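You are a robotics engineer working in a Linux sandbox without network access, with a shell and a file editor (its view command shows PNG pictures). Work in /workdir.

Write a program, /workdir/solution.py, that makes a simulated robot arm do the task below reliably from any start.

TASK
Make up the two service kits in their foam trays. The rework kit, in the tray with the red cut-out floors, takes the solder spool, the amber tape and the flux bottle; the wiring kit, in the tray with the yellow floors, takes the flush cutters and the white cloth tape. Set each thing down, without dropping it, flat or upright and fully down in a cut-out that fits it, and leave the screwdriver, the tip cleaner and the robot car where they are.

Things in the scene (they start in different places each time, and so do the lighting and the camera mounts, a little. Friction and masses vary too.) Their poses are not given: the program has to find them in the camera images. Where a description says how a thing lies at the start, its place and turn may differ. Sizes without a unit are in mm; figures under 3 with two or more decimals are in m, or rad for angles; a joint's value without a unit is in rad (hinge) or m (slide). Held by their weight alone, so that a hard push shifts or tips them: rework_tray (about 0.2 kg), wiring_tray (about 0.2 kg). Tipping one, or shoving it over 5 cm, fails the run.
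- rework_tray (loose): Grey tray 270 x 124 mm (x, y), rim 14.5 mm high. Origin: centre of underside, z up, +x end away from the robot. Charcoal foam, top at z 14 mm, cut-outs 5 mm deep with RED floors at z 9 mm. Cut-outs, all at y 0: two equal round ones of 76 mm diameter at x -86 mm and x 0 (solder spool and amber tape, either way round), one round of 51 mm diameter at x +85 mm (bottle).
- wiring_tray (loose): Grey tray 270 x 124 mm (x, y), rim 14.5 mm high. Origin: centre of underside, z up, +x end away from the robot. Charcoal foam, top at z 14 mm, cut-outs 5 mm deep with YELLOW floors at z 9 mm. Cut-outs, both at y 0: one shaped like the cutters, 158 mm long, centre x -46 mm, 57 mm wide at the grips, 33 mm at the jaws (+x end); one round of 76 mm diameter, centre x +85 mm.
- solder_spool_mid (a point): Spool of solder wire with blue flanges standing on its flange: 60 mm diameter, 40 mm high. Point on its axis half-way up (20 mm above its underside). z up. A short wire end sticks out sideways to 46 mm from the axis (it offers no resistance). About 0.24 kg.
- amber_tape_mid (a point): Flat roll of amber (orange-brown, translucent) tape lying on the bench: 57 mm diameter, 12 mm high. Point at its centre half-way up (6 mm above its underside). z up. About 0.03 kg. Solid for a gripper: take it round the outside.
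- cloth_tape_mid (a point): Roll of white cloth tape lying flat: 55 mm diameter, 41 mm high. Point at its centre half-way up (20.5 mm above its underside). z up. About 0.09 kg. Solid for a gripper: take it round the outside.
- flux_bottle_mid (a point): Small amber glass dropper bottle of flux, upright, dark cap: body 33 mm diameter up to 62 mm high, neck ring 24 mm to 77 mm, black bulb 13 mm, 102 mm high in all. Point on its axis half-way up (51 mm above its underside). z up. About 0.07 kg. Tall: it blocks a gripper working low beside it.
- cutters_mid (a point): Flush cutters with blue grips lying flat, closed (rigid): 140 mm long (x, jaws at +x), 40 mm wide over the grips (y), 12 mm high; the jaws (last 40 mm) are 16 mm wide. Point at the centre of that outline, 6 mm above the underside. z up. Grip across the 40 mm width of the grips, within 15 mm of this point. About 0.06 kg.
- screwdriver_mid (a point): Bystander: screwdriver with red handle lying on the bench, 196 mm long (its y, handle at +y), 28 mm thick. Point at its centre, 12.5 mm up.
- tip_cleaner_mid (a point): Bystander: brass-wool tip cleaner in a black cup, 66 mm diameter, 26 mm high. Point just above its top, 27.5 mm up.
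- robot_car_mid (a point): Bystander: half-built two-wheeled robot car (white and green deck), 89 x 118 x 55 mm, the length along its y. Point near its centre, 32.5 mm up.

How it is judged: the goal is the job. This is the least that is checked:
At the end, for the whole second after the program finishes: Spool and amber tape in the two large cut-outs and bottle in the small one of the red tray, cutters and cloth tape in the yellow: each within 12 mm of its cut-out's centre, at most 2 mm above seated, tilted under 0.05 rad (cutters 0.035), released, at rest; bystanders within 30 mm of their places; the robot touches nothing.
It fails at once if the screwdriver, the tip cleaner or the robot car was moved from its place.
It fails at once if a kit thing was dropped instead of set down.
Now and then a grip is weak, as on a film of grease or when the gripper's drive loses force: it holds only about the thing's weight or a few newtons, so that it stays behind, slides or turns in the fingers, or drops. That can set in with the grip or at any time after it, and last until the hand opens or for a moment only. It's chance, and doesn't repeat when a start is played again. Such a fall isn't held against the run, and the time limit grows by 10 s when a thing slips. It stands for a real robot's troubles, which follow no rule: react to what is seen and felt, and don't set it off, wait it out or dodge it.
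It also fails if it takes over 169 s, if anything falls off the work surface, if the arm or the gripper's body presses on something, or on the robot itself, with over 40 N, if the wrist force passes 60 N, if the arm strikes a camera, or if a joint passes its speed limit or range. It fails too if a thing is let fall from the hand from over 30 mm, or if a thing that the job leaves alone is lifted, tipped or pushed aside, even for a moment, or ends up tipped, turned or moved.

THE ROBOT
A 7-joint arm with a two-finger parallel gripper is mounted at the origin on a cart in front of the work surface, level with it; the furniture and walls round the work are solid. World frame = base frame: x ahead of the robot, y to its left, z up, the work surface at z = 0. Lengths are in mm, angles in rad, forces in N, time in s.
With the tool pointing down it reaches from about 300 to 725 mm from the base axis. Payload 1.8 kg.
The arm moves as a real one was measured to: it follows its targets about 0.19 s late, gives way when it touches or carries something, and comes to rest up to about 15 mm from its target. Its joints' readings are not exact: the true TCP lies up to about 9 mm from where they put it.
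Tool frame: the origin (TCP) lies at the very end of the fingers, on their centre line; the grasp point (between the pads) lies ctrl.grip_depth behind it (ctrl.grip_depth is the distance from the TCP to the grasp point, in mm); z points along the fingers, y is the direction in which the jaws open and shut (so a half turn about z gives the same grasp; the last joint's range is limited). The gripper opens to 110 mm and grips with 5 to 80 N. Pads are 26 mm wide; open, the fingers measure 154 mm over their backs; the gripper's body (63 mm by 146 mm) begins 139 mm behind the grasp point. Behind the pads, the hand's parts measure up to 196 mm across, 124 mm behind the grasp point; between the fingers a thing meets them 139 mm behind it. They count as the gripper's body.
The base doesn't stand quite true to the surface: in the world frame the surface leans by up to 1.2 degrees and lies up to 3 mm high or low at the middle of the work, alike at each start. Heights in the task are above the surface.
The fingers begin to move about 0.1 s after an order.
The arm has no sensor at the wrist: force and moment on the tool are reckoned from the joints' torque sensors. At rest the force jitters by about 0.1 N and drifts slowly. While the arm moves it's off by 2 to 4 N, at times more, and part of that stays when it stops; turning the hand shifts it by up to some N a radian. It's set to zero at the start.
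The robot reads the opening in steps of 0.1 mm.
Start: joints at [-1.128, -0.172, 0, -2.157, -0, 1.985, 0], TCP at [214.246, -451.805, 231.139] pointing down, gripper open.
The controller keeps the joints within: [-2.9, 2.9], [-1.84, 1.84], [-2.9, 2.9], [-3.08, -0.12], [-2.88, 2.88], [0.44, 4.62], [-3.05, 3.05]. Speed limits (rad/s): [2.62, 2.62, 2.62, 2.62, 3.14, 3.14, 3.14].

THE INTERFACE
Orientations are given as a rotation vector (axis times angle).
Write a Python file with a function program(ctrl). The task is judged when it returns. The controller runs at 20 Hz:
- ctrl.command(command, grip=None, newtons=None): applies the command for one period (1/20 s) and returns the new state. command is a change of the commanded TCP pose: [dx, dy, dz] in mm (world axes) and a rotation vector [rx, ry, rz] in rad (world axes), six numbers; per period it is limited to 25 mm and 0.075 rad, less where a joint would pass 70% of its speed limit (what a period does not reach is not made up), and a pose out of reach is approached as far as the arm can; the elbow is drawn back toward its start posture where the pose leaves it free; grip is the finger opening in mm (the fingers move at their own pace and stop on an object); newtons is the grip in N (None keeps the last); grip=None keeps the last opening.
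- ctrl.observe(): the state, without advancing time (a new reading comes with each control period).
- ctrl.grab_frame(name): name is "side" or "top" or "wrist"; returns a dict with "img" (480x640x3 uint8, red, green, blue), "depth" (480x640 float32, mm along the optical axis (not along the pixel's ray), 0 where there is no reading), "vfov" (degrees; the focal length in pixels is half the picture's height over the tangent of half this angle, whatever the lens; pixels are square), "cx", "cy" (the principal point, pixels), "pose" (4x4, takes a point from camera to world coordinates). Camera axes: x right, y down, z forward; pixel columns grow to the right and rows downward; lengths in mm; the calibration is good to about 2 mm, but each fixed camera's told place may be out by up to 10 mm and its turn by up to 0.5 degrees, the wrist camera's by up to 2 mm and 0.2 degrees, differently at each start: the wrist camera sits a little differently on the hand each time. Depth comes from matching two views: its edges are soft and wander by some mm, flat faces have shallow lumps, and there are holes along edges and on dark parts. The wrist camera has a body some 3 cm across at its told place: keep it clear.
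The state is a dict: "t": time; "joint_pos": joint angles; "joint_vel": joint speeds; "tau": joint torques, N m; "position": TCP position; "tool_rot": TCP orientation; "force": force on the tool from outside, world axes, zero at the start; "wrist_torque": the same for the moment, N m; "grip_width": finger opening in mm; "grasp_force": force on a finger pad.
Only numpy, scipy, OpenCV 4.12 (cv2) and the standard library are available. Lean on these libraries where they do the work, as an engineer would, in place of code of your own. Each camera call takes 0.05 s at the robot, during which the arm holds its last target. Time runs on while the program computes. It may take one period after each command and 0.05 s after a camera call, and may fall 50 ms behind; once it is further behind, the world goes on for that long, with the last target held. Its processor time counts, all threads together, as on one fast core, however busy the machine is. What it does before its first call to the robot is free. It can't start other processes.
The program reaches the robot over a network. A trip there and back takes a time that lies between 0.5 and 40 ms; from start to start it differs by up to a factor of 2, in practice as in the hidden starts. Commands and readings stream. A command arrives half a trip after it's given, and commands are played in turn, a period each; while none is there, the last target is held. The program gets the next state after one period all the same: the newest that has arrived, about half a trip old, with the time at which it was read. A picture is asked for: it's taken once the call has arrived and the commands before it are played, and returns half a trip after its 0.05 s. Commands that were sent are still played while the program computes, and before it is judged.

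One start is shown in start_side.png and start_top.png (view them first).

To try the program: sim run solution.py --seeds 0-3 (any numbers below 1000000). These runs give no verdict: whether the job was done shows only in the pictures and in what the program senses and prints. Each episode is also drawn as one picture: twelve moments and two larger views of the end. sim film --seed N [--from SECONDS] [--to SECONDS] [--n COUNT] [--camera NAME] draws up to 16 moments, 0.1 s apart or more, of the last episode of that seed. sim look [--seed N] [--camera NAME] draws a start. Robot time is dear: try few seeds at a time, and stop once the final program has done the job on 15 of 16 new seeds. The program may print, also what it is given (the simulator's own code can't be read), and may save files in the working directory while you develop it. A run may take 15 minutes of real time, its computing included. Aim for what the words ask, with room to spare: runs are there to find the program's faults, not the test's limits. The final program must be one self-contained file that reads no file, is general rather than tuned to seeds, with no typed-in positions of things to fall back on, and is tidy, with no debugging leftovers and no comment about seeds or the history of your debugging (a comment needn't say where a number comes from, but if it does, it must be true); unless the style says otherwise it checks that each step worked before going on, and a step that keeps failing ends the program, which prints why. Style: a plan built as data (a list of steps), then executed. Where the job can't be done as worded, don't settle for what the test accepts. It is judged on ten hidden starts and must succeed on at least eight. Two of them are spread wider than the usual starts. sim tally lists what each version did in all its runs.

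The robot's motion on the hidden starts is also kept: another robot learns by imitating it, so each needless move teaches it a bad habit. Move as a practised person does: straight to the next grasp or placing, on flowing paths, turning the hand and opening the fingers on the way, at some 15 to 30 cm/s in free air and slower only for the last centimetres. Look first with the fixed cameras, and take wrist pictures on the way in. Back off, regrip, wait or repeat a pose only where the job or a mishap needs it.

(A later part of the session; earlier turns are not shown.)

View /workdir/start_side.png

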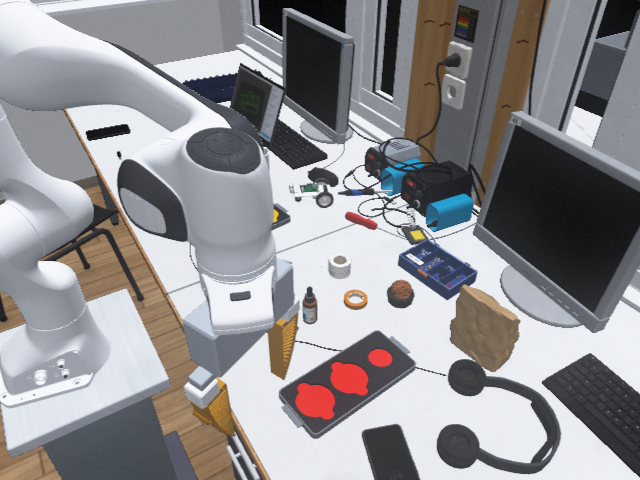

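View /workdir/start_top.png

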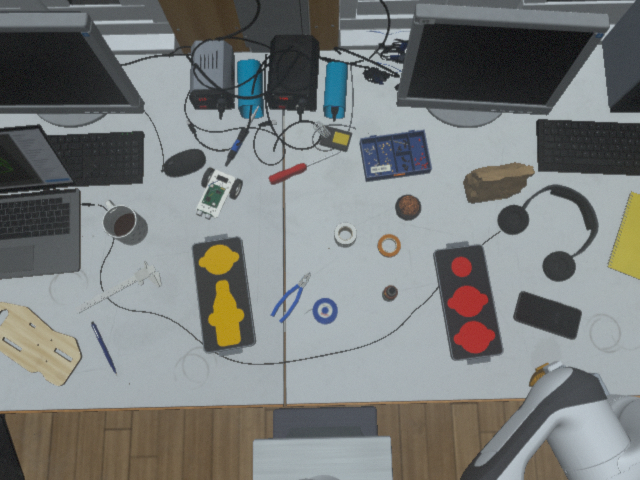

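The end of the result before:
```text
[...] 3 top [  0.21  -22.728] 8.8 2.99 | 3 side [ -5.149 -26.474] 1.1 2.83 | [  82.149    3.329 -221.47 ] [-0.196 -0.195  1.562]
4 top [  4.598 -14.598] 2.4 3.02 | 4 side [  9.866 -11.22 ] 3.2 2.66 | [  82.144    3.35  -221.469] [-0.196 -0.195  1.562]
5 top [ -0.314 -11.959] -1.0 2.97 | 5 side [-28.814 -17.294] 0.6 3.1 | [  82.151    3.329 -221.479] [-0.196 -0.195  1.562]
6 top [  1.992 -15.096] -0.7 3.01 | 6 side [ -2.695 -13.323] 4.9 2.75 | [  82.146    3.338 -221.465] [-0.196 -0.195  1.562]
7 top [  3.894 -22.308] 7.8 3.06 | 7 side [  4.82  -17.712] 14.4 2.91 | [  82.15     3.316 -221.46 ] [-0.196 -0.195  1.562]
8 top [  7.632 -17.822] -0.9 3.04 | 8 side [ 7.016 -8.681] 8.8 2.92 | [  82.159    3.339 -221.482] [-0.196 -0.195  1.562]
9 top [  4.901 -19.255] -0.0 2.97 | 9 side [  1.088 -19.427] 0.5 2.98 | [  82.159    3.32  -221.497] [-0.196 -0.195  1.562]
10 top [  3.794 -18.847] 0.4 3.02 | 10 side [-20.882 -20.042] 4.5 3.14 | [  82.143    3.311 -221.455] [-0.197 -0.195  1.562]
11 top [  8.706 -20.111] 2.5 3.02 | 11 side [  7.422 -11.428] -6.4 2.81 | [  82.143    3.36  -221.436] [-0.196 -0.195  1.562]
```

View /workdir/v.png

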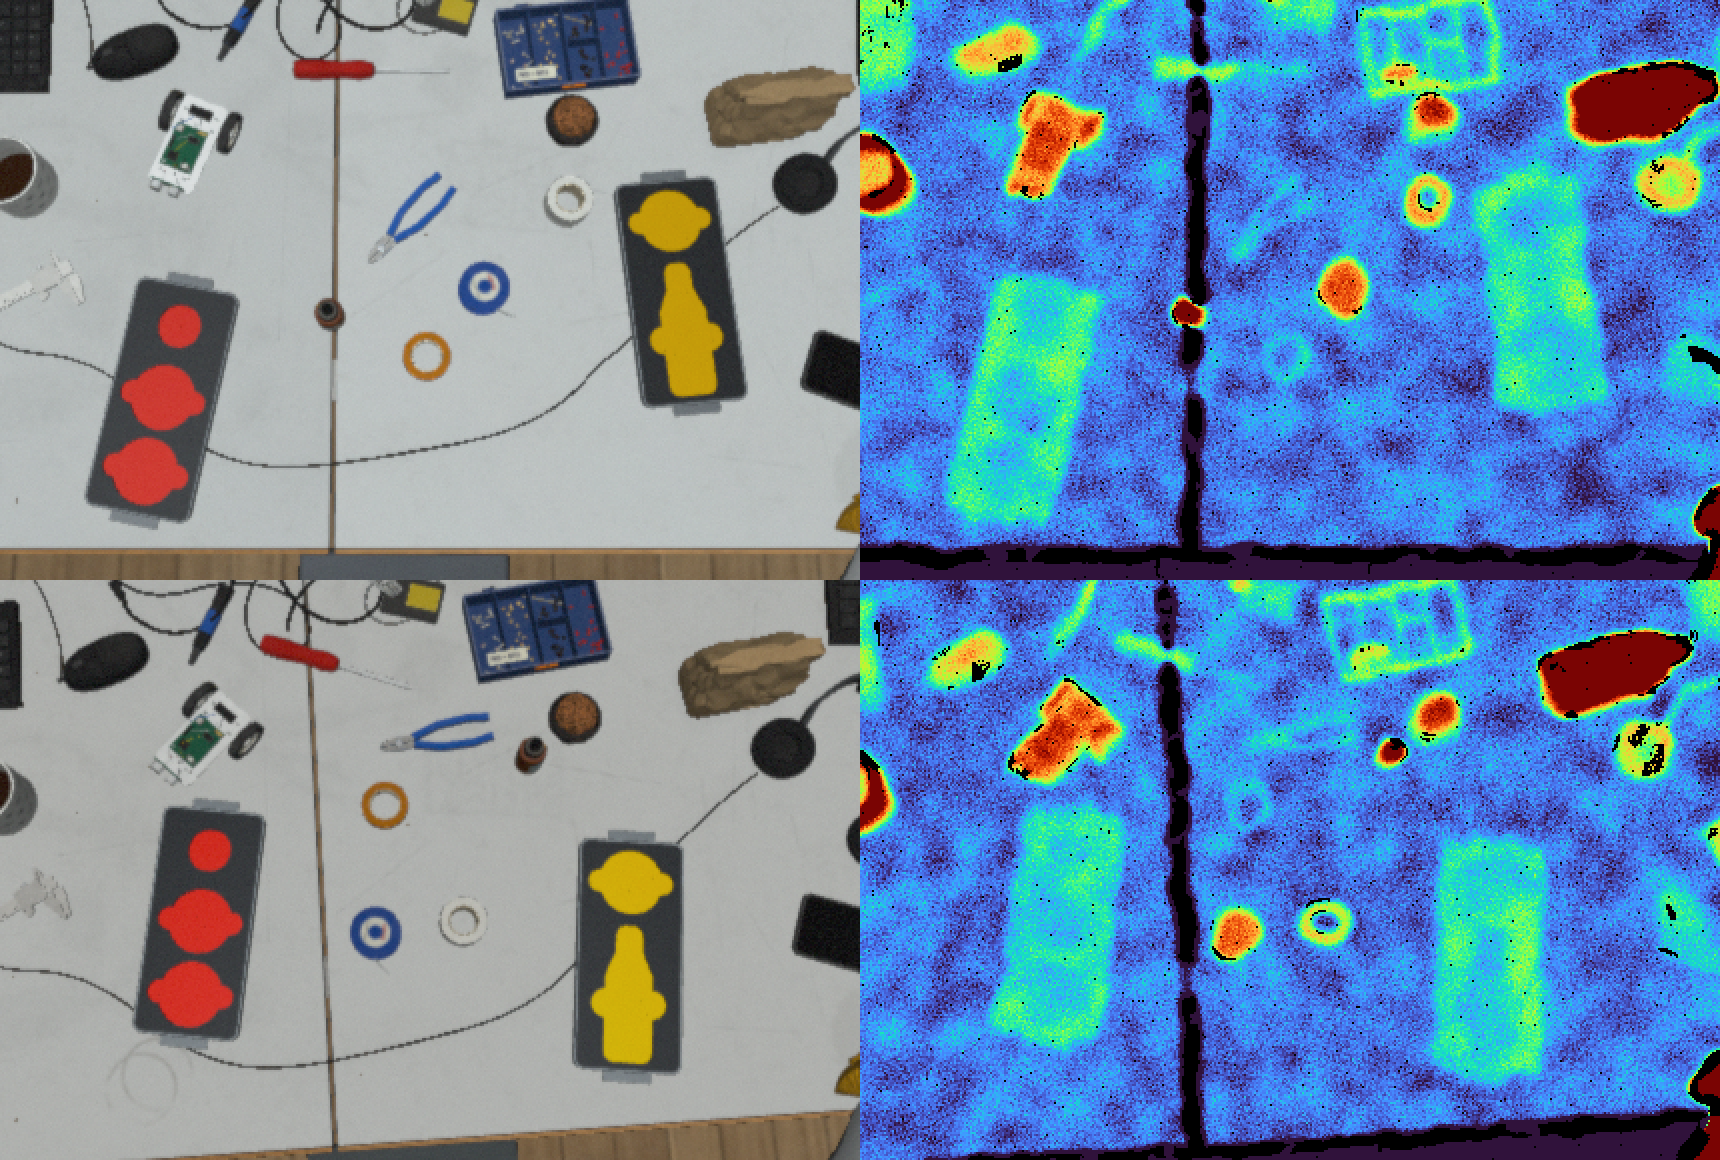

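```bash
cd /workdir; cat > probe.py <<'E'
import pickle, numpy as np
from scipy.spatial.transform import Rotation as R
def program(ctrl):
    s=ctrl.observe(); log=[]; fr=[]
    top=ctrl.grab_frame('top')
    p=s['position'].copy(); rot=R.from_rotvec(s['tool_rot'])
    def down(y): return R.from_euler('z',y)*R.from_euler('x',np.pi)
    def move(q,yaw,T,hold=0,shots=(),grip=None):
        nonlocal p,rot
        n=int(T*20); p0=p.copy(); d=(down(yaw)*rot.inv()).as_rotvec(); last=0
        for i in range(1,n+hold+1):
            u=min(i/n,1); a=u**3*(10-15*u+6*u*u)
            dp=(np.array(q)-p0)*(a-last); dr=d*(a-last); last=a
            p=p+dp; rot=R.from_rotvec(dr)*rot
            s=ctrl.command(np.r_[dp,dr],grip=grip); log.append((p.copy(),rot.as_rotvec(),s))
            if i in shots:
                f=ctrl.grab_frame('wrist'); fr.append((f,s,ctrl.observe()))
    move([480,-130,160],0,2.5,20,(30,40,50,70))
    move([520,-150,115],0.5,1.0,20,(10,40),grip=80)
    move([450,-30,120],0,1.0,20,(10,40),grip=60)
    move([400,200,120],-0.2,1.5,20,(15,50),grip=40)
    move([400,200,60],-0.2,1.0,20,(40,),grip=0)
    move([405,200,60],-0.2,.5,20,)
    move([405,205,60],-0.2,.5,20,)
    move([400,200,60],-0.2,.5,20,)
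    move([400,200,120],-0.2,1,10,grip=110)
    move([520,-340,120],0.2,3,20,(80,))
    move([520,-340,60],0.2,1,20,(40,))
    move([520,-340,130],0.2,1,10)
    move([640,-100,130],2,2,20,(60,))
    pickle.dump((top,log,fr),open('data/probe.pkl','wb'))
E
sim run probe.py --seeds 0-0; cat > an2.py <<'E'
import pickle,numpy as np,cv2
from scipy.spatial.transform import Rotation as R
np.set_printoptions(precision=2,suppress=True,linewidth=200)
top,log,fr=pickle.load(open('data/probe.pkl','rb'))
for i,(p,r,s) in enumerate(log):
    if i%3==0: print(i,round(s['t'],3),p,s['position']-p,(R.from_rotvec(s['tool_rot'])*R.from_rotvec(r).inv()).as_rotvec()*1000,s['force'],s['grip_width'],round(s['grasp_force'],1))
ims=[f['img'] for f,_,_ in fr][:12]
cv2.imwrite('v.png',np.vstack([np.hstack(ims[i:i+3]) for i in range(0,12,3)])[...,::-1])
E
python3 an2.py; python3 -c "import matplotlib"
```

View /workdir/v.png

```text
seed 0: ran (30.94 s)
  peaks (forces smoothed over 0.04 s; joint_speed as a share of its limit): {'wrist_N': 2.13, 'joint_speed': 0.34}
seed 0 drawn, picture: /workdir/pics/film_13_0.png
1 run
0 0.117 [ 213.74 -450.64  230.11] [-0.04 -0.04  0.  ] [-0.02 -0.02 -0.11] [ 0.13 -0.02 -0.01] 110.484 0.0
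3 0.267 [ 214.92 -449.22  229.8 ] [-1.22 -1.47  0.31] [-0.01 -0.01 -5.11] [-0.02 -0.17  0.01] 110.484 0.0
6 0.417 [ 219.57 -443.61  228.57] [-5.84 -6.95  1.43] [  0.19   0.16 -24.64] [-0.08 -0.62  0.17] 110.484 0.0
9 0.567 [ 229.14 -432.1   226.06] [-13.5  -16.15   2.55] [  2.5    2.31 -59.06] [-1.38 -0.99 -0.89] 110.484 0.0
12 0.717 [ 244.16 -414.    222.1 ] [-21.2  -26.53   2.99] [  8.15   7.8  -94.1 ] [-2.05 -0.04 -1.92] 110.484 0.0
15 0.867 [ 264.45 -389.57  216.76] [-28.67 -35.71   4.02] [  13.92   16.22 -126.  ] [-2.18 -2.15 -0.07] 110.484 0.0
18 1.017 [ 289.2  -359.76  210.24] [-35.   -44.16   6.12] [  12.64   23.46 -153.  ] [-2.61 -1.03 -0.39] 110.484 0.0
21 1.167 [ 317.19 -326.07  202.87] [-38.89 -49.83   8.15] [   9.95   25.77 -174.03] [-3.88 -0.65  0.28] 110.484 0.0
24 1.317 [ 346.86 -290.33  195.06] [-40.88 -52.33   9.4 ] [   7.07   25.84 -186.8 ] [-4.66  0.63 -1.53] 110.484 0.0
27 1.467 [ 376.53 -254.6   187.25] [-41.32 -51.91   9.79] [   3.57   25.15 -190.02] [-4.45 -0.82 -0.23] 110.484 0.0
30 1.692 [ 404.51 -220.91  179.88] [-27.33 -30.78   6.94] [  -3.94   21.46 -123.59] [-5.88 -0.69 -1.25] 110.484 0.0
33 1.842 [ 429.27 -191.1   173.36] [-34.94 -35.2   10.1 ] [ -10.42   19.57 -146.41] [-7.07 -1.21 -0.87] 110.484 0.0
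36 1.992 [ 449.55 -166.67  168.02] [-38.16 -37.86  10.6 ] [ -14.97   14.45 -141.36] [-6.05 -1.99 -1.36] 110.484 0.0
39 2.142 [ 464.58 -148.57  164.06] [-34.06 -29.26   7.09] [ -14.71   12.13 -115.9 ] [-6.39 -0.87 -2.54] 110.484 0.0
42 2.367 [ 474.14 -137.05  161.54] [-20.93 -10.34   2.17] [ -6.68  10.72 -66.77] [-7.12 -3.06 -3.  ] 110.484 0.0
45 2.517 [ 478.79 -131.45  160.32] [-17.69  -7.75   1.39] [ -1.69   9.69 -52.18] [-6.86 -3.45 -1.25] 110.484 0.0
48 2.667 [ 479.98 -130.02  160.01] [-12.46  -1.95   0.44] [  2.12   8.6  -32.73] [-6.88 -2.24 -1.04] 110.484 0.0
51 2.892 [ 480. -130.  160.] [-8.36  3.94 -0.58] [  5.95   8.6  -18.84] [-7.47 -3.27 -0.77] 110.484 0.0
54 3.042 [ 480. -130.  160.] [-8.19  3.54 -0.46] [  6.89   8.05 -18.06] [-6.61 -2.19 -0.97] 110.484 0.0
57 3.192 [ 480. -130.  160.] [-8.33  2.74 -0.22] [  7.13   7.53 -18.21] [-5.76 -2.77 -1.59] 110.484 0.0
60 3.342 [ 480. -130.  160.] [-8.3   2.68 -0.08] [  7.42   7.18 -17.21] [-6.05 -2.54 -1.21] 110.484 0.0
63 3.492 [ 480. -130.  160.] [-8.25  2.88 -0.04] [  7.78   7.07 -15.69] [-6.93 -2.28 -0.88] 110.484 0.0
66 3.642 [ 480. -130.  160.] [-8.24  2.99 -0.05] [  8.18   7.02 -14.46] [-6.91 -2.46 -1.33] 110.484 0.0
69 3.792 [ 480. -130.  160.] [-8.26  2.97 -0.06] [  8.52   6.98 -13.54] [-6.93 -2.36 -1.39] 110.484 0.0
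72 4.017 [ 481.06 -130.53  158.8 ] [-9.33  3.56  1.1 ] [  8.9    7.05 -25.56] [-7.34 -2.08 -1.19] 107.46 0.0
75 4.167 [ 486.52 -133.26  152.66] [-14.59   6.04   6.87] [  7.75   7.48 -87.56] [-7.46 -1.26 -0.9 ] 81.648 0.0
78 4.317 [ 496.27 -138.14  141.69] [-21.41   9.44  15.32] [   5.64    5.26 -162.93] [-8.36 -1.11 -1.63] 80.028 0.0
81 4.55 [ 507.3  -143.65  129.28] [-21.17   9.21  14.54] [   7.1     3.07 -155.59] [-8.03 -2.49  0.2 ] 80.028 0.0
84 4.7 [ 515.86 -147.93  119.66] [-22.61   9.65  14.47] [   8.6     5.58 -172.17] [-8.75 -2.4   1.4 ] 80.028 0.0
87 4.85 [ 519.66 -149.83  115.39] [-17.85   7.62   9.29] [  10.28    5.36 -115.44] [-8.51 -4.62 -0.45] 80.028 0.0
90 5.0 [ 520. -150.  115.] [-11.89   4.92   1.76] [ 13.12   7.36 -52.58] [-9.73 -4.57 -1.37] 80.028 0.0
93 5.15 [ 520. -150.  115.] [-9.08  3.89 -1.65] [ 14.88   9.55 -27.77] [-9.69 -5.34 -0.03] 80.028 0.0
96 5.3 [ 520. -150.  115.] [-7.79  3.86 -1.26] [ 14.34   8.3  -20.57] [-9.3  -5.1  -0.09] 80.028 0.0
99 5.45 [ 520. -150.  115.] [-7.02  3.99 -0.71] [ 13.72   7.14 -18.4 ] [-9.55 -5.33 -0.17] 80.028 0.0
102 5.6 [ 520. -150.  115.] [-6.97  3.97 -0.66] [ 13.37   7.12 -17.7 ] [-9.65 -5.3  -0.49] 80.028 0.0
105 5.75 [ 520. -150.  115.] [-7.    3.81 -0.67] [ 13.08   7.19 -17.49] [-9.17 -5.41 -0.56] 80.028 0.0
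108 5.9 [ 520. -150.  115.] [-7.07  3.67 -0.72] [ 12.84   7.36 -17.43] [-9.19 -5.2  -0.61] 80.028 0.0
111 6.125 [ 519.4  -148.97  115.04] [-6.47  2.6  -0.75] [ 12.48   7.39 -12.89] [-9.07 -4.97 -0.89] 80.028 0.0
114 6.275 [ 512.75 -137.58  115.52] [ 0.22 -8.61 -1.25] [12.51  7.21 34.99] [-8.87 -5.06 -1.1 ] 62.315999999999995 0.0
117 6.425 [ 497.78 -111.91  116.59] [ 15.38 -30.81  -2.8 ] [ 13.09   7.91 123.21] [-8.64 -6.39  0.49] 60.047999999999995 0.0
120 6.65 [478.48 -78.82 117.97] [ 21.72 -35.18  -7.54] [ 13.14  22.39 130.12] [-6.27 -5.02 -1.37] 60.047999999999995 0.0
123 6.8 [461.42 -49.57 119.18] [ 25.88 -39.57  -6.85] [  7.52  25.86 173.94] [-8.48 -3.77 -1.76] 60.047999999999995 0.0
126 6.95 [451.86 -33.19 119.87] [ 20.11 -31.25  -4.94] [  1.78  27.46 135.33] [-8.12 -4.79 -0.16] 60.047999999999995 0.0
129 7.1 [450. -30. 120.] [  7.55 -12.33  -2.78] [-3.98 26.58 67.86] [-7.86 -0.79 -0.18] 60.047999999999995 0.0
132 7.25 [450. -30. 120.] [-0.58 -3.76 -0.9 ] [-9.23 22.66 31.41] [-5.33 -2.01 -3.02] 60.047999999999995 0.0
135 7.4 [450. -30. 120.] [-2.71 -3.98 -0.54] [-11.04  20.05  19.31] [-5.3  -3.21 -1.58] 60.047999999999995 0.0
138 7.55 [450. -30. 120.] [-2.83 -5.07 -0.9 ] [-10.62  19.3   14.69] [-4.54 -1.81 -1.63] 60.047999999999995 0.0
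141 7.7 [450. -30. 120.] [-2.84 -5.74 -0.89] [-9.57 18.93 12.54] [-4.26 -1.12 -1.84] 60.047999999999995 0.0
144 7.85 [450. -30. 120.] [-2.79 -5.47 -0.81] [-8.36 18.65 11.75] [-4.01 -1.12 -1.68] 60.047999999999995 0.0
147 8.0 [450. -30. 120.] [-2.74 -4.88 -0.76] [-7.16 18.44 11.38] [-4.51 -1.48 -1.43] 60.047999999999995 0.0
150 8.225 [449.98 -29.92 120.  ] [-2.7  -4.37 -0.72] [-5.4  18.18 10.82] [-4.64 -1.57 -1.03] 60.047999999999995 0.0
153 8.375 [449.04 -25.58 120.  ] [-1.78 -8.47 -0.71] [-4.59 18.11 14.16] [-5.07 -2.17 -0.81] 46.548 0.0
156 8.525 [445.66 -10.05 120.  ] [  1.36 -22.07  -1.01] [-4.08 18.72 24.36] [-5.39 -3.23 -0.7 ] 40.284 0.0
159 8.675 [439.51  18.27 120.  ] [  6.22 -41.67  -2.22] [-4.33 21.26 38.46] [-6.38 -4.46 -0.56] 39.959999999999994 0.0
162 8.825 [431.18  56.59 120.  ] [ 11.04 -58.74  -3.32] [-5.75 23.84 52.4 ] [-6.67 -3.46 -1.62] 39.959999999999994 0.0
165 9.05 [421.88  99.33 120.  ] [ 10.11 -43.76  -2.97] [-7.95 22.41 48.25] [-7.82 -2.25 -2.11] 39.959999999999994 0.0
168 9.2 [413.08 139.83 120.  ] [ 11.01 -51.69  -1.96] [-11.57  18.92  63.79] [-6.13 -3.85  0.13] 39.959999999999994 0.0
171 9.35 [406.09 171.97 120.  ] [ 10.29 -53.04  -1.68] [-12.91  16.47  57.39] [-3.6  -2.67 -1.9 ] 39.959999999999994 0.0
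174 9.5 [401.77 191.84 120.  ] [  4.46 -39.65  -2.47] [-16.71  13.15  46.27] [-4.99 -0.91 -2.35] 39.959999999999994 0.0
177 9.65 [400.13 199.38 120.  ] [ -2.41 -22.49  -2.02] [-20.51   8.2   32.88] [-7.12 -3.28 -0.48] 39.959999999999994 0.0
180 9.8 [400. 200. 120.] [ -5.85 -11.28  -0.73] [-20.04   4.53  20.54] [-5.71 -2.58 -0.42] 39.959999999999994 0.0
183 9.95 [400. 200. 120.] [-6.4  -8.61 -0.15] [-18.95   3.35  14.23] [-5.78 -3.3   1.05] 39.959999999999994 0.0
186 10.1 [400. 200. 120.] [-6.02 -9.03  0.18] [-15.8    4.05  10.14] [-6.11 -2.17  1.09] 39.959999999999994 0.0
189 10.25 [400. 200. 120.] [-5.98 -8.94  0.32] [-12.15   5.4    7.75] [-5.65 -2.28  0.38] 39.959999999999994 0.0
192 10.4 [400. 200. 120.] [-6.44 -8.01  0.32] [-8.87  7.02  6.48] [-5.56 -2.01  0.38] 39.959999999999994 0.0
195 10.55 [400. 200. 120.] [-6.96 -6.91  0.34] [-5.76  8.46  5.54] [-5.96 -1.47  0.  ] 39.959999999999994 0.0
198 10.7 [400. 200. 120.] [-7.37 -6.06  0.39] [-2.85  9.76  4.53] [-5.01 -1.82  0.42] 39.959999999999994 0.0
201 10.933 [400.   200.   119.49] [-7.58 -5.62  0.95] [-1.08 10.65  3.99] [-5.67 -1.69  0.46] 39.959999999999994 0.0
204 11.083 [400.   200.   113.79] [-7.63 -5.57  6.52] [-1.03 10.96  3.97] [-5.73 -1.82  0.19] 8.532 0.0
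207 11.233 [400.   200.   100.95] [-6.62 -5.1  17.68] [-0.59  9.82  3.9 ] [-7.12 -1.8  -0.09] 0.432 0.0
210 11.383 [400.   200.    84.41] [-4.53 -4.01 27.01] [0.59 7.73 3.79] [-7.62 -0.24  1.6 ] 0.432 0.0
213 11.533 [400.   200.    69.78] [-3.93 -3.8  26.72] [0.8  8.15 3.59] [-5.94 -0.05  1.9 ] 0.432 0.0
216 11.683 [400.  200.   61.6] [-4.6  -4.08 17.51] [ 0.08 11.58  3.51] [-5.41 -1.38  0.51] 0.432 0.0
219 11.833 [400. 200.  60.] [-5.27 -4.16  6.  ] [-0.54 15.9   3.53] [-5.37 -1.03 -1.32] 0.432 0.0
222 11.983 [400. 200.  60.] [-5.25 -3.96  0.57] [-0.68 18.37  3.48] [-4.5  -1.26 -0.63] 0.432 0.0
225 12.133 [400. 200.  60.] [-4.94 -3.73  0.27] [-0.38 17.62  3.57] [-4.95 -1.48 -0.48] 0.432 0.0
228 12.283 [400. 200.  60.] [-4.88 -3.51  0.36] [-0.2  17.17  3.69] [-5.25 -1.28 -0.7 ] 0.432 0.0
231 12.433 [400. 200.  60.] [-4.83 -3.48  0.43] [-0.18 17.02  3.69] [-5.44 -1.06 -0.65] 0.432 0.0
234 12.583 [400. 200.  60.] [-4.8  -3.5   0.47] [-0.15 16.93  3.66] [-5.07 -0.99 -0.63] 0.432 0.0
237 12.733 [400. 200.  60.] [-4.79 -3.5   0.51] [-0.13 16.9   3.66] [-5.27 -0.93 -0.69] 0.432 0.0
240 12.958 [400.04 200.    60.  ] [-4.81 -3.48  0.57] [-0.07 16.8   3.63] [-4.92 -1.08 -0.54] 0.432 0.0
243 13.108 [401.59 200.    60.  ] [-6.33 -3.44  0.61] [-0.04 16.7   3.7 ] [-4.84 -0.98 -0.57] 0.432 0.0
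246 13.258 [404.18 200.    60.  ] [-8.63 -3.74  0.66] [-0.11 16.2   3.74] [-5.49 -1.46 -1.04] 0.432 0.0
249 13.408 [405. 200.  60.] [-8.53 -4.53  0.8 ] [-0.02 14.73  2.97] [-7.54 -0.84 -0.51] 0.432 0.0
252 13.558 [405. 200.  60.] [-7.88 -5.26  0.89] [ 0.01 13.9   2.12] [-8.   -0.12 -0.65] 0.432 0.0
255 13.708 [405. 200.  60.] [-7.76 -5.36  0.94] [ 0.12 13.72  2.3 ] [-7.63 -0.72 -0.75] 0.432 0.0
258 13.858 [405. 200.  60.] [-7.82 -5.2   0.95] [ 0.28 13.78  2.95] [-7.47 -0.57 -0.55] 0.432 0.0
261 14.008 [405. 200.  60.] [-7.85 -5.12  0.97] [ 0.43 13.8   3.36] [-7.78 -0.21 -0.56] 0.432 0.0
264 14.158 [405. 200.  60.] [-7.84 -5.13  0.99] [ 0.52 13.81  3.62] [-7.77 -0.2  -0.5 ] 0.432 0.0
267 14.308 [405. 200.  60.] [-7.85 -5.14  0.99] [ 0.56 13.82  3.71] [-7.87 -0.22 -0.47] 0.432 0.0
270 14.458 [405.   200.04  60.  ] [-7.84 -5.14  1.02] [ 0.64 13.8   3.73] [-7.8  -0.39 -0.52] 0.432 0.0
273 14.608 [405.   201.59  60.  ] [-7.86 -6.67  1.02] [ 0.65 13.82  3.7 ] [-7.78 -0.53 -0.49] 0.432 0.0
276 14.758 [405.   204.18  60.  ] [-8.05 -8.7   1.06] [ 0.7  13.62  3.52] [-7.44 -0.87 -1.34] 0.432 0.0
279 14.908 [405. 205.  60.] [-8.43 -7.51  1.33] [ 0.86 12.95  3.66] [-6.33 -2.25 -1.12] 0.432 0.0
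282 15.058 [405. 205.  60.] [-8.61 -5.48  1.51] [ 1.09 12.38  4.15] [-6.78 -2.   -0.69] 0.432 0.0
285 15.208 [405. 205.  60.] [-8.56 -5.05  1.45] [ 1.13 12.46  4.14] [-7.29 -2.47 -0.07] 0.432 0.0
288 15.358 [405. 205.  60.] [-8.42 -5.34  1.33] [ 1.07 12.69  3.71] [-7.07 -2.51 -0.44] 0.432 0.0
291 15.508 [405. 205.  60.] [-8.36 -5.52  1.3 ] [ 1.05 12.77  3.62] [-7.46 -2.52 -0.64] 0.432 0.0
294 15.658 [405. 205.  60.] [-8.39 -5.48  1.31] [ 1.12 12.81  3.72] [-6.94 -2.46 -0.85] 0.432 0.0
297 15.808 [405. 205.  60.] [-8.4  -5.43  1.32] [ 1.18 12.79  3.76] [-6.93 -2.41 -0.76] 0.432 0.0
300 15.958 [404.96 204.96  60.  ] [-8.37 -5.35  1.33] [ 1.22 12.81  3.81] [-7.04 -2.16 -0.8 ] 0.432 0.0
303 16.108 [403.41 203.41  60.  ] [-6.79 -3.84  1.35] [ 1.25 12.77  3.8 ] [-7.11 -2.12 -0.81] 0.432 0.0
306 16.258 [400.82 200.82  60.  ] [-4.09 -1.49  1.33] [ 1.31 12.82  3.32] [-7.3  -1.88 -0.27] 0.432 0.0
309 16.408 [400. 200.  60.] [-2.85 -1.49  1.36] [ 1.27 12.77  1.73] [-7.7  -1.42 -0.71] 0.432 0.0
312 16.558 [400. 200.  60.] [-2.54 -2.3   1.3 ] [ 1.14 12.86  0.23] [-6.48 -0.8  -0.94] 0.432 0.0
315 16.708 [400. 200.  60.] [-2.56 -2.47  1.23] [ 1.07 13.02  0.12] [-6.77 -0.23 -1.13] 0.432 0.0
318 16.858 [400. 200.  60.] [-2.65 -2.35  1.22] [ 1.15 13.08  0.42] [-6.59 -0.34 -1.3 ] 0.432 0.0
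321 17.008 [400. 200.  60.] [-2.68 -2.29  1.22] [ 1.19 13.08  0.7 ] [-6.36 -0.94 -1.32] 0.432 0.0
324 17.158 [400. 200.  60.] [-2.69 -2.29  1.22] [ 1.19 13.12  0.82] [-6.46 -0.86 -1.15] 0.432 0.0
327 17.308 [400. 200.  60.] [-2.64 -2.3   1.24] [ 1.24 13.03  0.88] [-6.51 -0.89 -1.34] 0.432 0.0
330 17.458 [400.   200.    60.07] [-2.66 -2.32  1.17] [ 1.26 13.08  0.94] [-6.5  -1.05 -1.34] 0.432 0.0
333 17.608 [400.   200.    63.48] [-2.68 -2.32 -2.25] [ 1.24 13.15  1.08] [-6.65 -1.03 -1.54] 17.496 0.0
336 17.758 [400.   200.    74.11] [ -2.67  -2.29 -12.87] [ 1.32 13.11  1.13] [-6.76 -0.96 -1.56] 76.89599999999999 0.0
339 17.908 [400. 200.  90.] [ -1.42  -1.63 -26.57] [3.44 8.65 1.27] [-6.2  -1.32 -3.4 ] 108.32399999999998 0.0
342 18.058 [400.   200.   105.89] [  0.87  -0.45 -32.46] [6.35 1.91 1.64] [-5.44 -0.11 -1.56] 109.944 0.0
345 18.208 [400.   200.   116.52] [  2.19   0.15 -26.21] [ 7.43 -1.48  2.02] [-8.23 -1.36 -3.06] 109.944 0.0
348 18.358 [400.   200.   119.93] [  2.93   0.47 -13.48] [ 9.28 -6.37  2.25] [-6.68 -2.72 -1.36] 110.05199999999999 0.0
351 18.508 [400. 200. 120.] [ 2.67  0.27 -4.98] [10.7  -9.8   2.27] [-5.48 -1.66  0.19] 110.05199999999999 0.0
354 18.658 [400. 200. 120.] [ 2.18  0.05 -3.69] [10.66 -9.57  2.28] [-5.51 -0.92 -1.32] 110.05199999999999 0.0
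357 18.808 [400. 200. 120.] [ 1.92 -0.07 -3.77] [10.46 -8.76  2.21] [-5.71 -0.82 -1.1 ] 110.05199999999999 0.0
360 18.958 [400.01 199.98 120.  ] [ 1.88 -0.07 -3.78] [10.53 -8.6   2.11] [-5.45 -1.23 -1.17] 110.05199999999999 0.0
363 19.108 [400.32 198.56 120.  ] [ 1.54  1.38 -3.78] [10.68 -8.53  1.03] [-5.29 -1.21 -1.16] 110.05199999999999 0.0
366 19.258 [401.59 192.86 120.  ] [ 0.48  6.53 -3.78] [10.5  -8.41 -3.93] [-5.45 -0.35 -1.24] 110.05199999999999 0.0
369 19.408 [404.26 180.83 120.  ] [-0.99 15.5  -3.86] [  8.93  -8.32 -16.71] [-6.61 -0.06 -1.89] 110.05199999999999 0.0
372 19.558 [408.58 161.38 120.  ] [-2.45 27.61 -3.98] [  6.95  -7.49 -30.28] [-4.43  2.27 -0.01] 110.05199999999999 0.0
375 19.708 [414.62 134.19 120.  ] [-3.55 40.89 -4.39] [  6.18  -5.74 -39.09] [-6.47  0.71 -0.08] 110.05199999999999 0.0
378 19.858 [422.3   99.66 120.  ] [-4.38 51.37 -4.9 ] [  4.93  -4.95 -47.84] [-7.08  1.02 -1.63] 110.05199999999999 0.0
381 20.008 [431.39  58.74 120.  ] [-5.25 58.92 -4.78] [  4.08  -5.55 -56.67] [-6.77  1.47 -1.66] 110.05199999999999 0.0
384 20.158 [441.59  12.83 120.  ] [-6.63 64.54 -4.24] [  4.02  -7.25 -64.07] [-5.84 -1.1  -1.07] 110.05199999999999 0.0
387 20.308 [452.52 -36.35 120.  ] [-11.7   68.44  -4.65] [  5.4   -6.86 -69.3 ] [-6.48 -0.58 -1.03] 110.05199999999999 0.0
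390 20.458 [463.75 -86.86 120.  ] [-16.4   71.68  -2.07] [ 10.68 -13.79 -72.28] [-7.34  0.22 -1.59] 110.05199999999999 0.0
393 20.608 [ 474.82 -136.7   120.  ] [-18.04  72.07   1.3 ] [ 11.77 -24.03 -71.73] [-6.68 -0.43 -1.82] 110.05199999999999 0.0
396 20.758 [ 485.31 -183.91  120.  ] [-18.62  66.73   2.87] [ -0.03 -29.38 -66.32] [-8.75 -1.21  0.27] 110.05199999999999 0.0
399 20.908 [ 494.81 -226.67  120.  ] [-19.    60.34   3.01] [ -6.98 -28.53 -61.62] [-8.13 -1.39 -3.7 ] 110.05199999999999 0.0
402 21.058 [ 502.99 -263.46  120.  ] [-18.13  52.79   2.8 ] [-10.34 -26.15 -55.92] [-8.89 -2.29 -1.38] 110.05199999999999 0.0
405 21.208 [ 509.59 -293.17  120.  ] [-16.34  43.45   2.39] [-13.37 -22.79 -48.63] [-7.1  -0.72  1.25] 110.05199999999999 0.0
408 21.358 [ 514.49 -315.2   120.  ] [-14.65  31.65   1.73] [-16.94 -18.32 -41.03] [-7.23 -2.18  1.85] 110.05199999999999 0.0
411 21.508 [ 517.69 -329.62  120.  ] [-12.57  19.69   1.  ] [-20.02 -13.73 -32.59] [-7.39 -0.95 -2.12] 110.05199999999999 0.0
414 21.658 [ 519.39 -337.25  120.  ] [-9.73  9.79  0.06] [-21.41  -9.81 -24.  ] [-7.74 -0.65 -2.66] 110.05199999999999 0.0
417 21.808 [ 519.96 -339.81  120.  ] [-6.85  2.25 -0.81] [-21.94  -6.9  -16.73] [-6.46 -0.91 -0.67] 110.05199999999999 0.0
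420 21.958 [ 520. -340.  120.] [-4.34 -1.41 -1.37] [-20.11  -6.51 -12.89] [-8.52 -1.53 -0.58] 110.05199999999999 0.0
423 22.108 [ 520. -340.  120.] [-2.45 -1.1  -1.51] [-16.13  -8.42 -11.68] [-9.06 -2.43 -0.51] 110.05199999999999 0.0
426 22.258 [ 520. -340.  120.] [-1.11  0.13 -1.58] [-11.96 -10.96 -10.53] [-9.18 -2.58 -1.  ] 110.05199999999999 0.0
429 22.408 [ 520. -340.  120.] [-0.21  1.03 -1.89] [ -8.06 -13.23 -10.04] [-8.13 -2.18 -0.71] 110.05199999999999 0.0
432 22.558 [ 520. -340.  120.] [ 0.46  1.71 -2.21] [ -4.33 -15.32 -10.03] [-7.91 -3.12 -1.01] 110.05199999999999 0.0
435 22.708 [ 520. -340.  120.] [ 1.04  2.33 -2.5 ] [ -0.99 -17.12  -9.79] [-7.77 -3.52 -1.72] 110.05199999999999 0.0
438 22.858 [ 520. -340.  120.] [ 1.34  2.47 -2.68] [  0.32 -17.72  -7.9 ] [-7.81 -2.66 -1.21] 110.05199999999999 0.0
441 23.083 [ 520.   -340.    119.49] [ 1.44  2.35 -2.44] [  1.13 -17.72  -4.6 ] [-7.75 -3.85 -0.61] 110.05199999999999 0.0
444 23.233 [ 520.   -340.    113.79] [1.36 2.3  3.04] [  1.57 -17.51  -3.17] [-8.23 -3.19 -0.46] 110.05199999999999 0.0
447 23.383 [ 520.   -340.    100.95] [ 1.19  2.74 14.87] [  3.22 -16.51  -1.34] [-8.33 -3.34 -0.14] 110.05199999999999 0.0
450 23.533 [ 520.   -340.     84.41] [-0.61  4.12 25.12] [ 9.6  -8.49 -0.95] [-6.79 -3.01  1.03] 110.05199999999999 0.0
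453 23.683 [ 520.   -340.     69.78] [-2.38  4.84 26.03] [14.5   0.45 -1.4 ] [-9.89 -2.8   2.28] 110.05199999999999 0.0
456 23.833 [ 520.  -340.    61.6] [-2.98  4.64 16.64] [15.04  5.03 -1.57] [-6.33 -2.65 -1.25] 110.05199999999999 0.0
459 23.983 [ 520. -340.   60.] [-3.31  4.69  4.48] [16.04  8.25 -1.53] [-7.54 -2.48 -1.82] 110.05199999999999 0.0
462 24.133 [ 520. -340.   60.] [-3.08  4.63 -0.75] [16.85  8.9  -0.59] [-6.23 -3.38 -1.56] 110.05199999999999 0.0
465 24.283 [ 520. -340.   60.] [-2.74  4.33 -0.95] [16.63  7.68  1.  ] [-5.77 -3.53 -0.45] 110.05199999999999 0.0
468 24.433 [ 520. -340.   60.] [-2.69  4.15 -1.1 ] [16.69  7.26  2.66] [-6.07 -4.26  0.13] 110.05199999999999 0.0
471 24.583 [ 520. -340.   60.] [-2.71  4.08 -1.26] [16.91  7.16  4.4 ] [-6.51 -3.3   0.23] 110.05199999999999 0.0
474 24.733 [ 520. -340.   60.] [-2.72  4.08 -1.42] [17.1   7.15  5.2 ] [-7.43 -3.14  0.3 ] 110.05199999999999 0.0
477 24.883 [ 520. -340.   60.] [-2.7   4.1  -1.55] [17.14  7.19  5.49] [-7.53 -2.97  0.24] 110.05199999999999 0.0
480 25.108 [ 520.   -340.     60.08] [-2.69  4.09 -1.78] [17.11  7.29  5.58] [-7.3  -3.08 -0.1 ] 110.05199999999999 0.0
483 25.258 [ 520.   -340.     64.05] [-2.73  4.09 -5.85] [17.25  7.34  5.56] [-7.46 -3.12 -0.18] 110.05199999999999 0.0
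486 25.408 [ 520.   -340.     76.46] [ -2.66   4.   -18.15] [16.82  7.41  5.67] [-7.   -2.81 -0.45] 110.05199999999999 0.0
489 25.558 [ 520. -340.   95.] [ -0.1    2.17 -31.98] [11.46  0.8   5.94] [-9.02 -3.44 -1.72] 110.05199999999999 0.0
492 25.708 [ 520.   -340.    113.54] [  4.03  -0.27 -36.59] [  4.1  -10.29   6.36] [-8.46 -2.51 -0.79] 110.05199999999999 0.0
495 25.858 [ 520.   -340.    125.95] [  5.4   -0.7  -28.52] [  2.58 -14.62   6.61] [-8.98 -1.98 -2.61] 110.05199999999999 0.0
498 26.008 [ 520.   -340.    129.92] [  5.62  -0.58 -13.71] [  1.66 -18.31   6.63] [-7.71 -2.24  1.03] 110.05199999999999 0.0
501 26.158 [ 520. -340.  130.] [ 5.2 -0.3 -4.2] [  1.13 -20.32   6.48] [-7.05 -4.76 -2.11] 110.05199999999999 0.0
504 26.308 [ 520. -340.  130.] [ 4.56  0.01 -3.36] [  1.82 -19.11   6.48] [-7.8  -4.45 -3.23] 110.05199999999999 0.0
507 26.458 [ 520. -340.  130.] [ 4.36  0.2  -3.45] [  2.2  -18.39   6.61] [-8.13 -4.88 -2.98] 110.05199999999999 0.0
510 26.608 [ 520.02 -339.96  130.  ] [ 4.3   0.22 -3.52] [  2.33 -18.2    6.38] [-8.12 -5.14 -2.94] 110.05199999999999 0.0
513 26.758 [ 521.03 -337.95  130.  ] [ 3.29 -1.78 -3.52] [  2.49 -18.15  -8.56] [-8.09 -5.36 -3.13] 110.05199999999999 0.0
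516 26.908 [ 524.86 -330.28  130.  ] [-0.04 -8.63 -3.59] [  2.21 -17.44 -62.3 ] [-8.64 -5.47 -2.54] 110.05199999999999 0.0
519 27.058 [ 532.42 -315.16  130.  ] [ -4.63 -18.94  -3.71] [   1.46  -16.07 -146.29] [-7.92 -5.09 -2.61] 110.05199999999999 0.0
522 27.208 [ 543.72 -292.56  130.  ] [ -8.79 -29.78  -3.85] [   3.49  -15.99 -229.43] [-9.54 -4.66 -1.14] 110.05199999999999 0.0
525 27.358 [ 558.09 -263.81  130.  ] [-12.33 -39.46  -3.91] [   7.36  -16.15 -302.33] [-8.91 -8.45 -1.1 ] 110.05199999999999 0.0
528 27.508 [ 574.38 -231.23  130.  ] [-14.86 -45.42  -3.78] [  11.04  -15.89 -355.31] [-9.4  -7.04 -0.78] 110.05199999999999 0.0
531 27.658 [ 591.18 -197.65  130.  ] [-16.49 -45.61  -3.41] [  13.62  -15.25 -390.55] [-8.4  -8.42 -1.08] 110.05199999999999 0.0
534 27.808 [ 606.98 -166.05  130.  ] [-18.22 -40.76  -2.78] [  14.46  -14.63 -403.7 ] [ -8.63 -10.07  -0.79] 110.05199999999999 0.0
537 27.958 [ 620.43 -139.14  130.  ] [-19.56 -32.77  -1.5 ] [  13.53  -13.8  -380.52] [ -7.74 -11.25  -0.61] 110.05199999999999 0.0
540 28.108 [ 630.53 -118.94  130.  ] [-17.74 -23.56  -0.22] [  12.52  -13.63 -322.27] [ -7.19 -10.5   -0.42] 110.05199999999999 0.0
543 28.258 [ 636.81 -106.39  130.  ] [-13.61 -13.86  -0.27] [  12.16  -13.03 -246.21] [ -5.7  -11.17   0.46] 110.05199999999999 0.0
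546 28.408 [ 639.55 -100.9   130.  ] [-8.74 -4.91 -1.12] [  12.28  -12.04 -169.32] [ -4.14 -11.82  -1.28] 110.05199999999999 0.0
549 28.558 [ 640. -100.  130.] [-4.67  1.51 -1.82] [  13.11  -11.39 -110.83] [ -3.6  -13.15  -1.29] 110.05199999999999 0.0
552 28.708 [ 640. -100.  130.] [-2.81  3.89 -2.04] [ 13.95 -11.06 -85.14] [ -2.68 -10.38  -1.21] 110.05199999999999 0.0
555 28.858 [ 640. -100.  130.] [-2.56  2.82 -1.91] [ 11.95 -10.77 -77.77] [-4.3  -9.76 -1.54] 110.05199999999999 0.0
558 29.008 [ 640. -100.  130.] [-2.6   1.09 -1.94] [  8.46 -10.37 -75.35] [ -3.87 -10.58  -0.43] 110.05199999999999 0.0
561 29.158 [ 640. -100.  130.] [-2.62  0.11 -2.1 ] [  4.92  -9.88 -73.85] [ -3.86 -11.56  -0.45] 110.05199999999999 0.0
564 29.308 [ 640. -100.  130.] [-2.65 -0.53 -2.3 ] [  1.55  -9.28 -72.62] [ -3.61 -11.17  -1.05] 110.05199999999999 0.0
567 29.458 [ 640. -100.  130.] [-2.64 -1.26 -2.39] [ -1.66  -8.89 -71.66] [ -3.53 -11.02  -1.66] 110.05199999999999 0.0
Traceback (most recent call last):
  File "<string>", line 1, in <module>
    import matplotlib
ModuleNotFoundError: No module named 'matplotlib'
```

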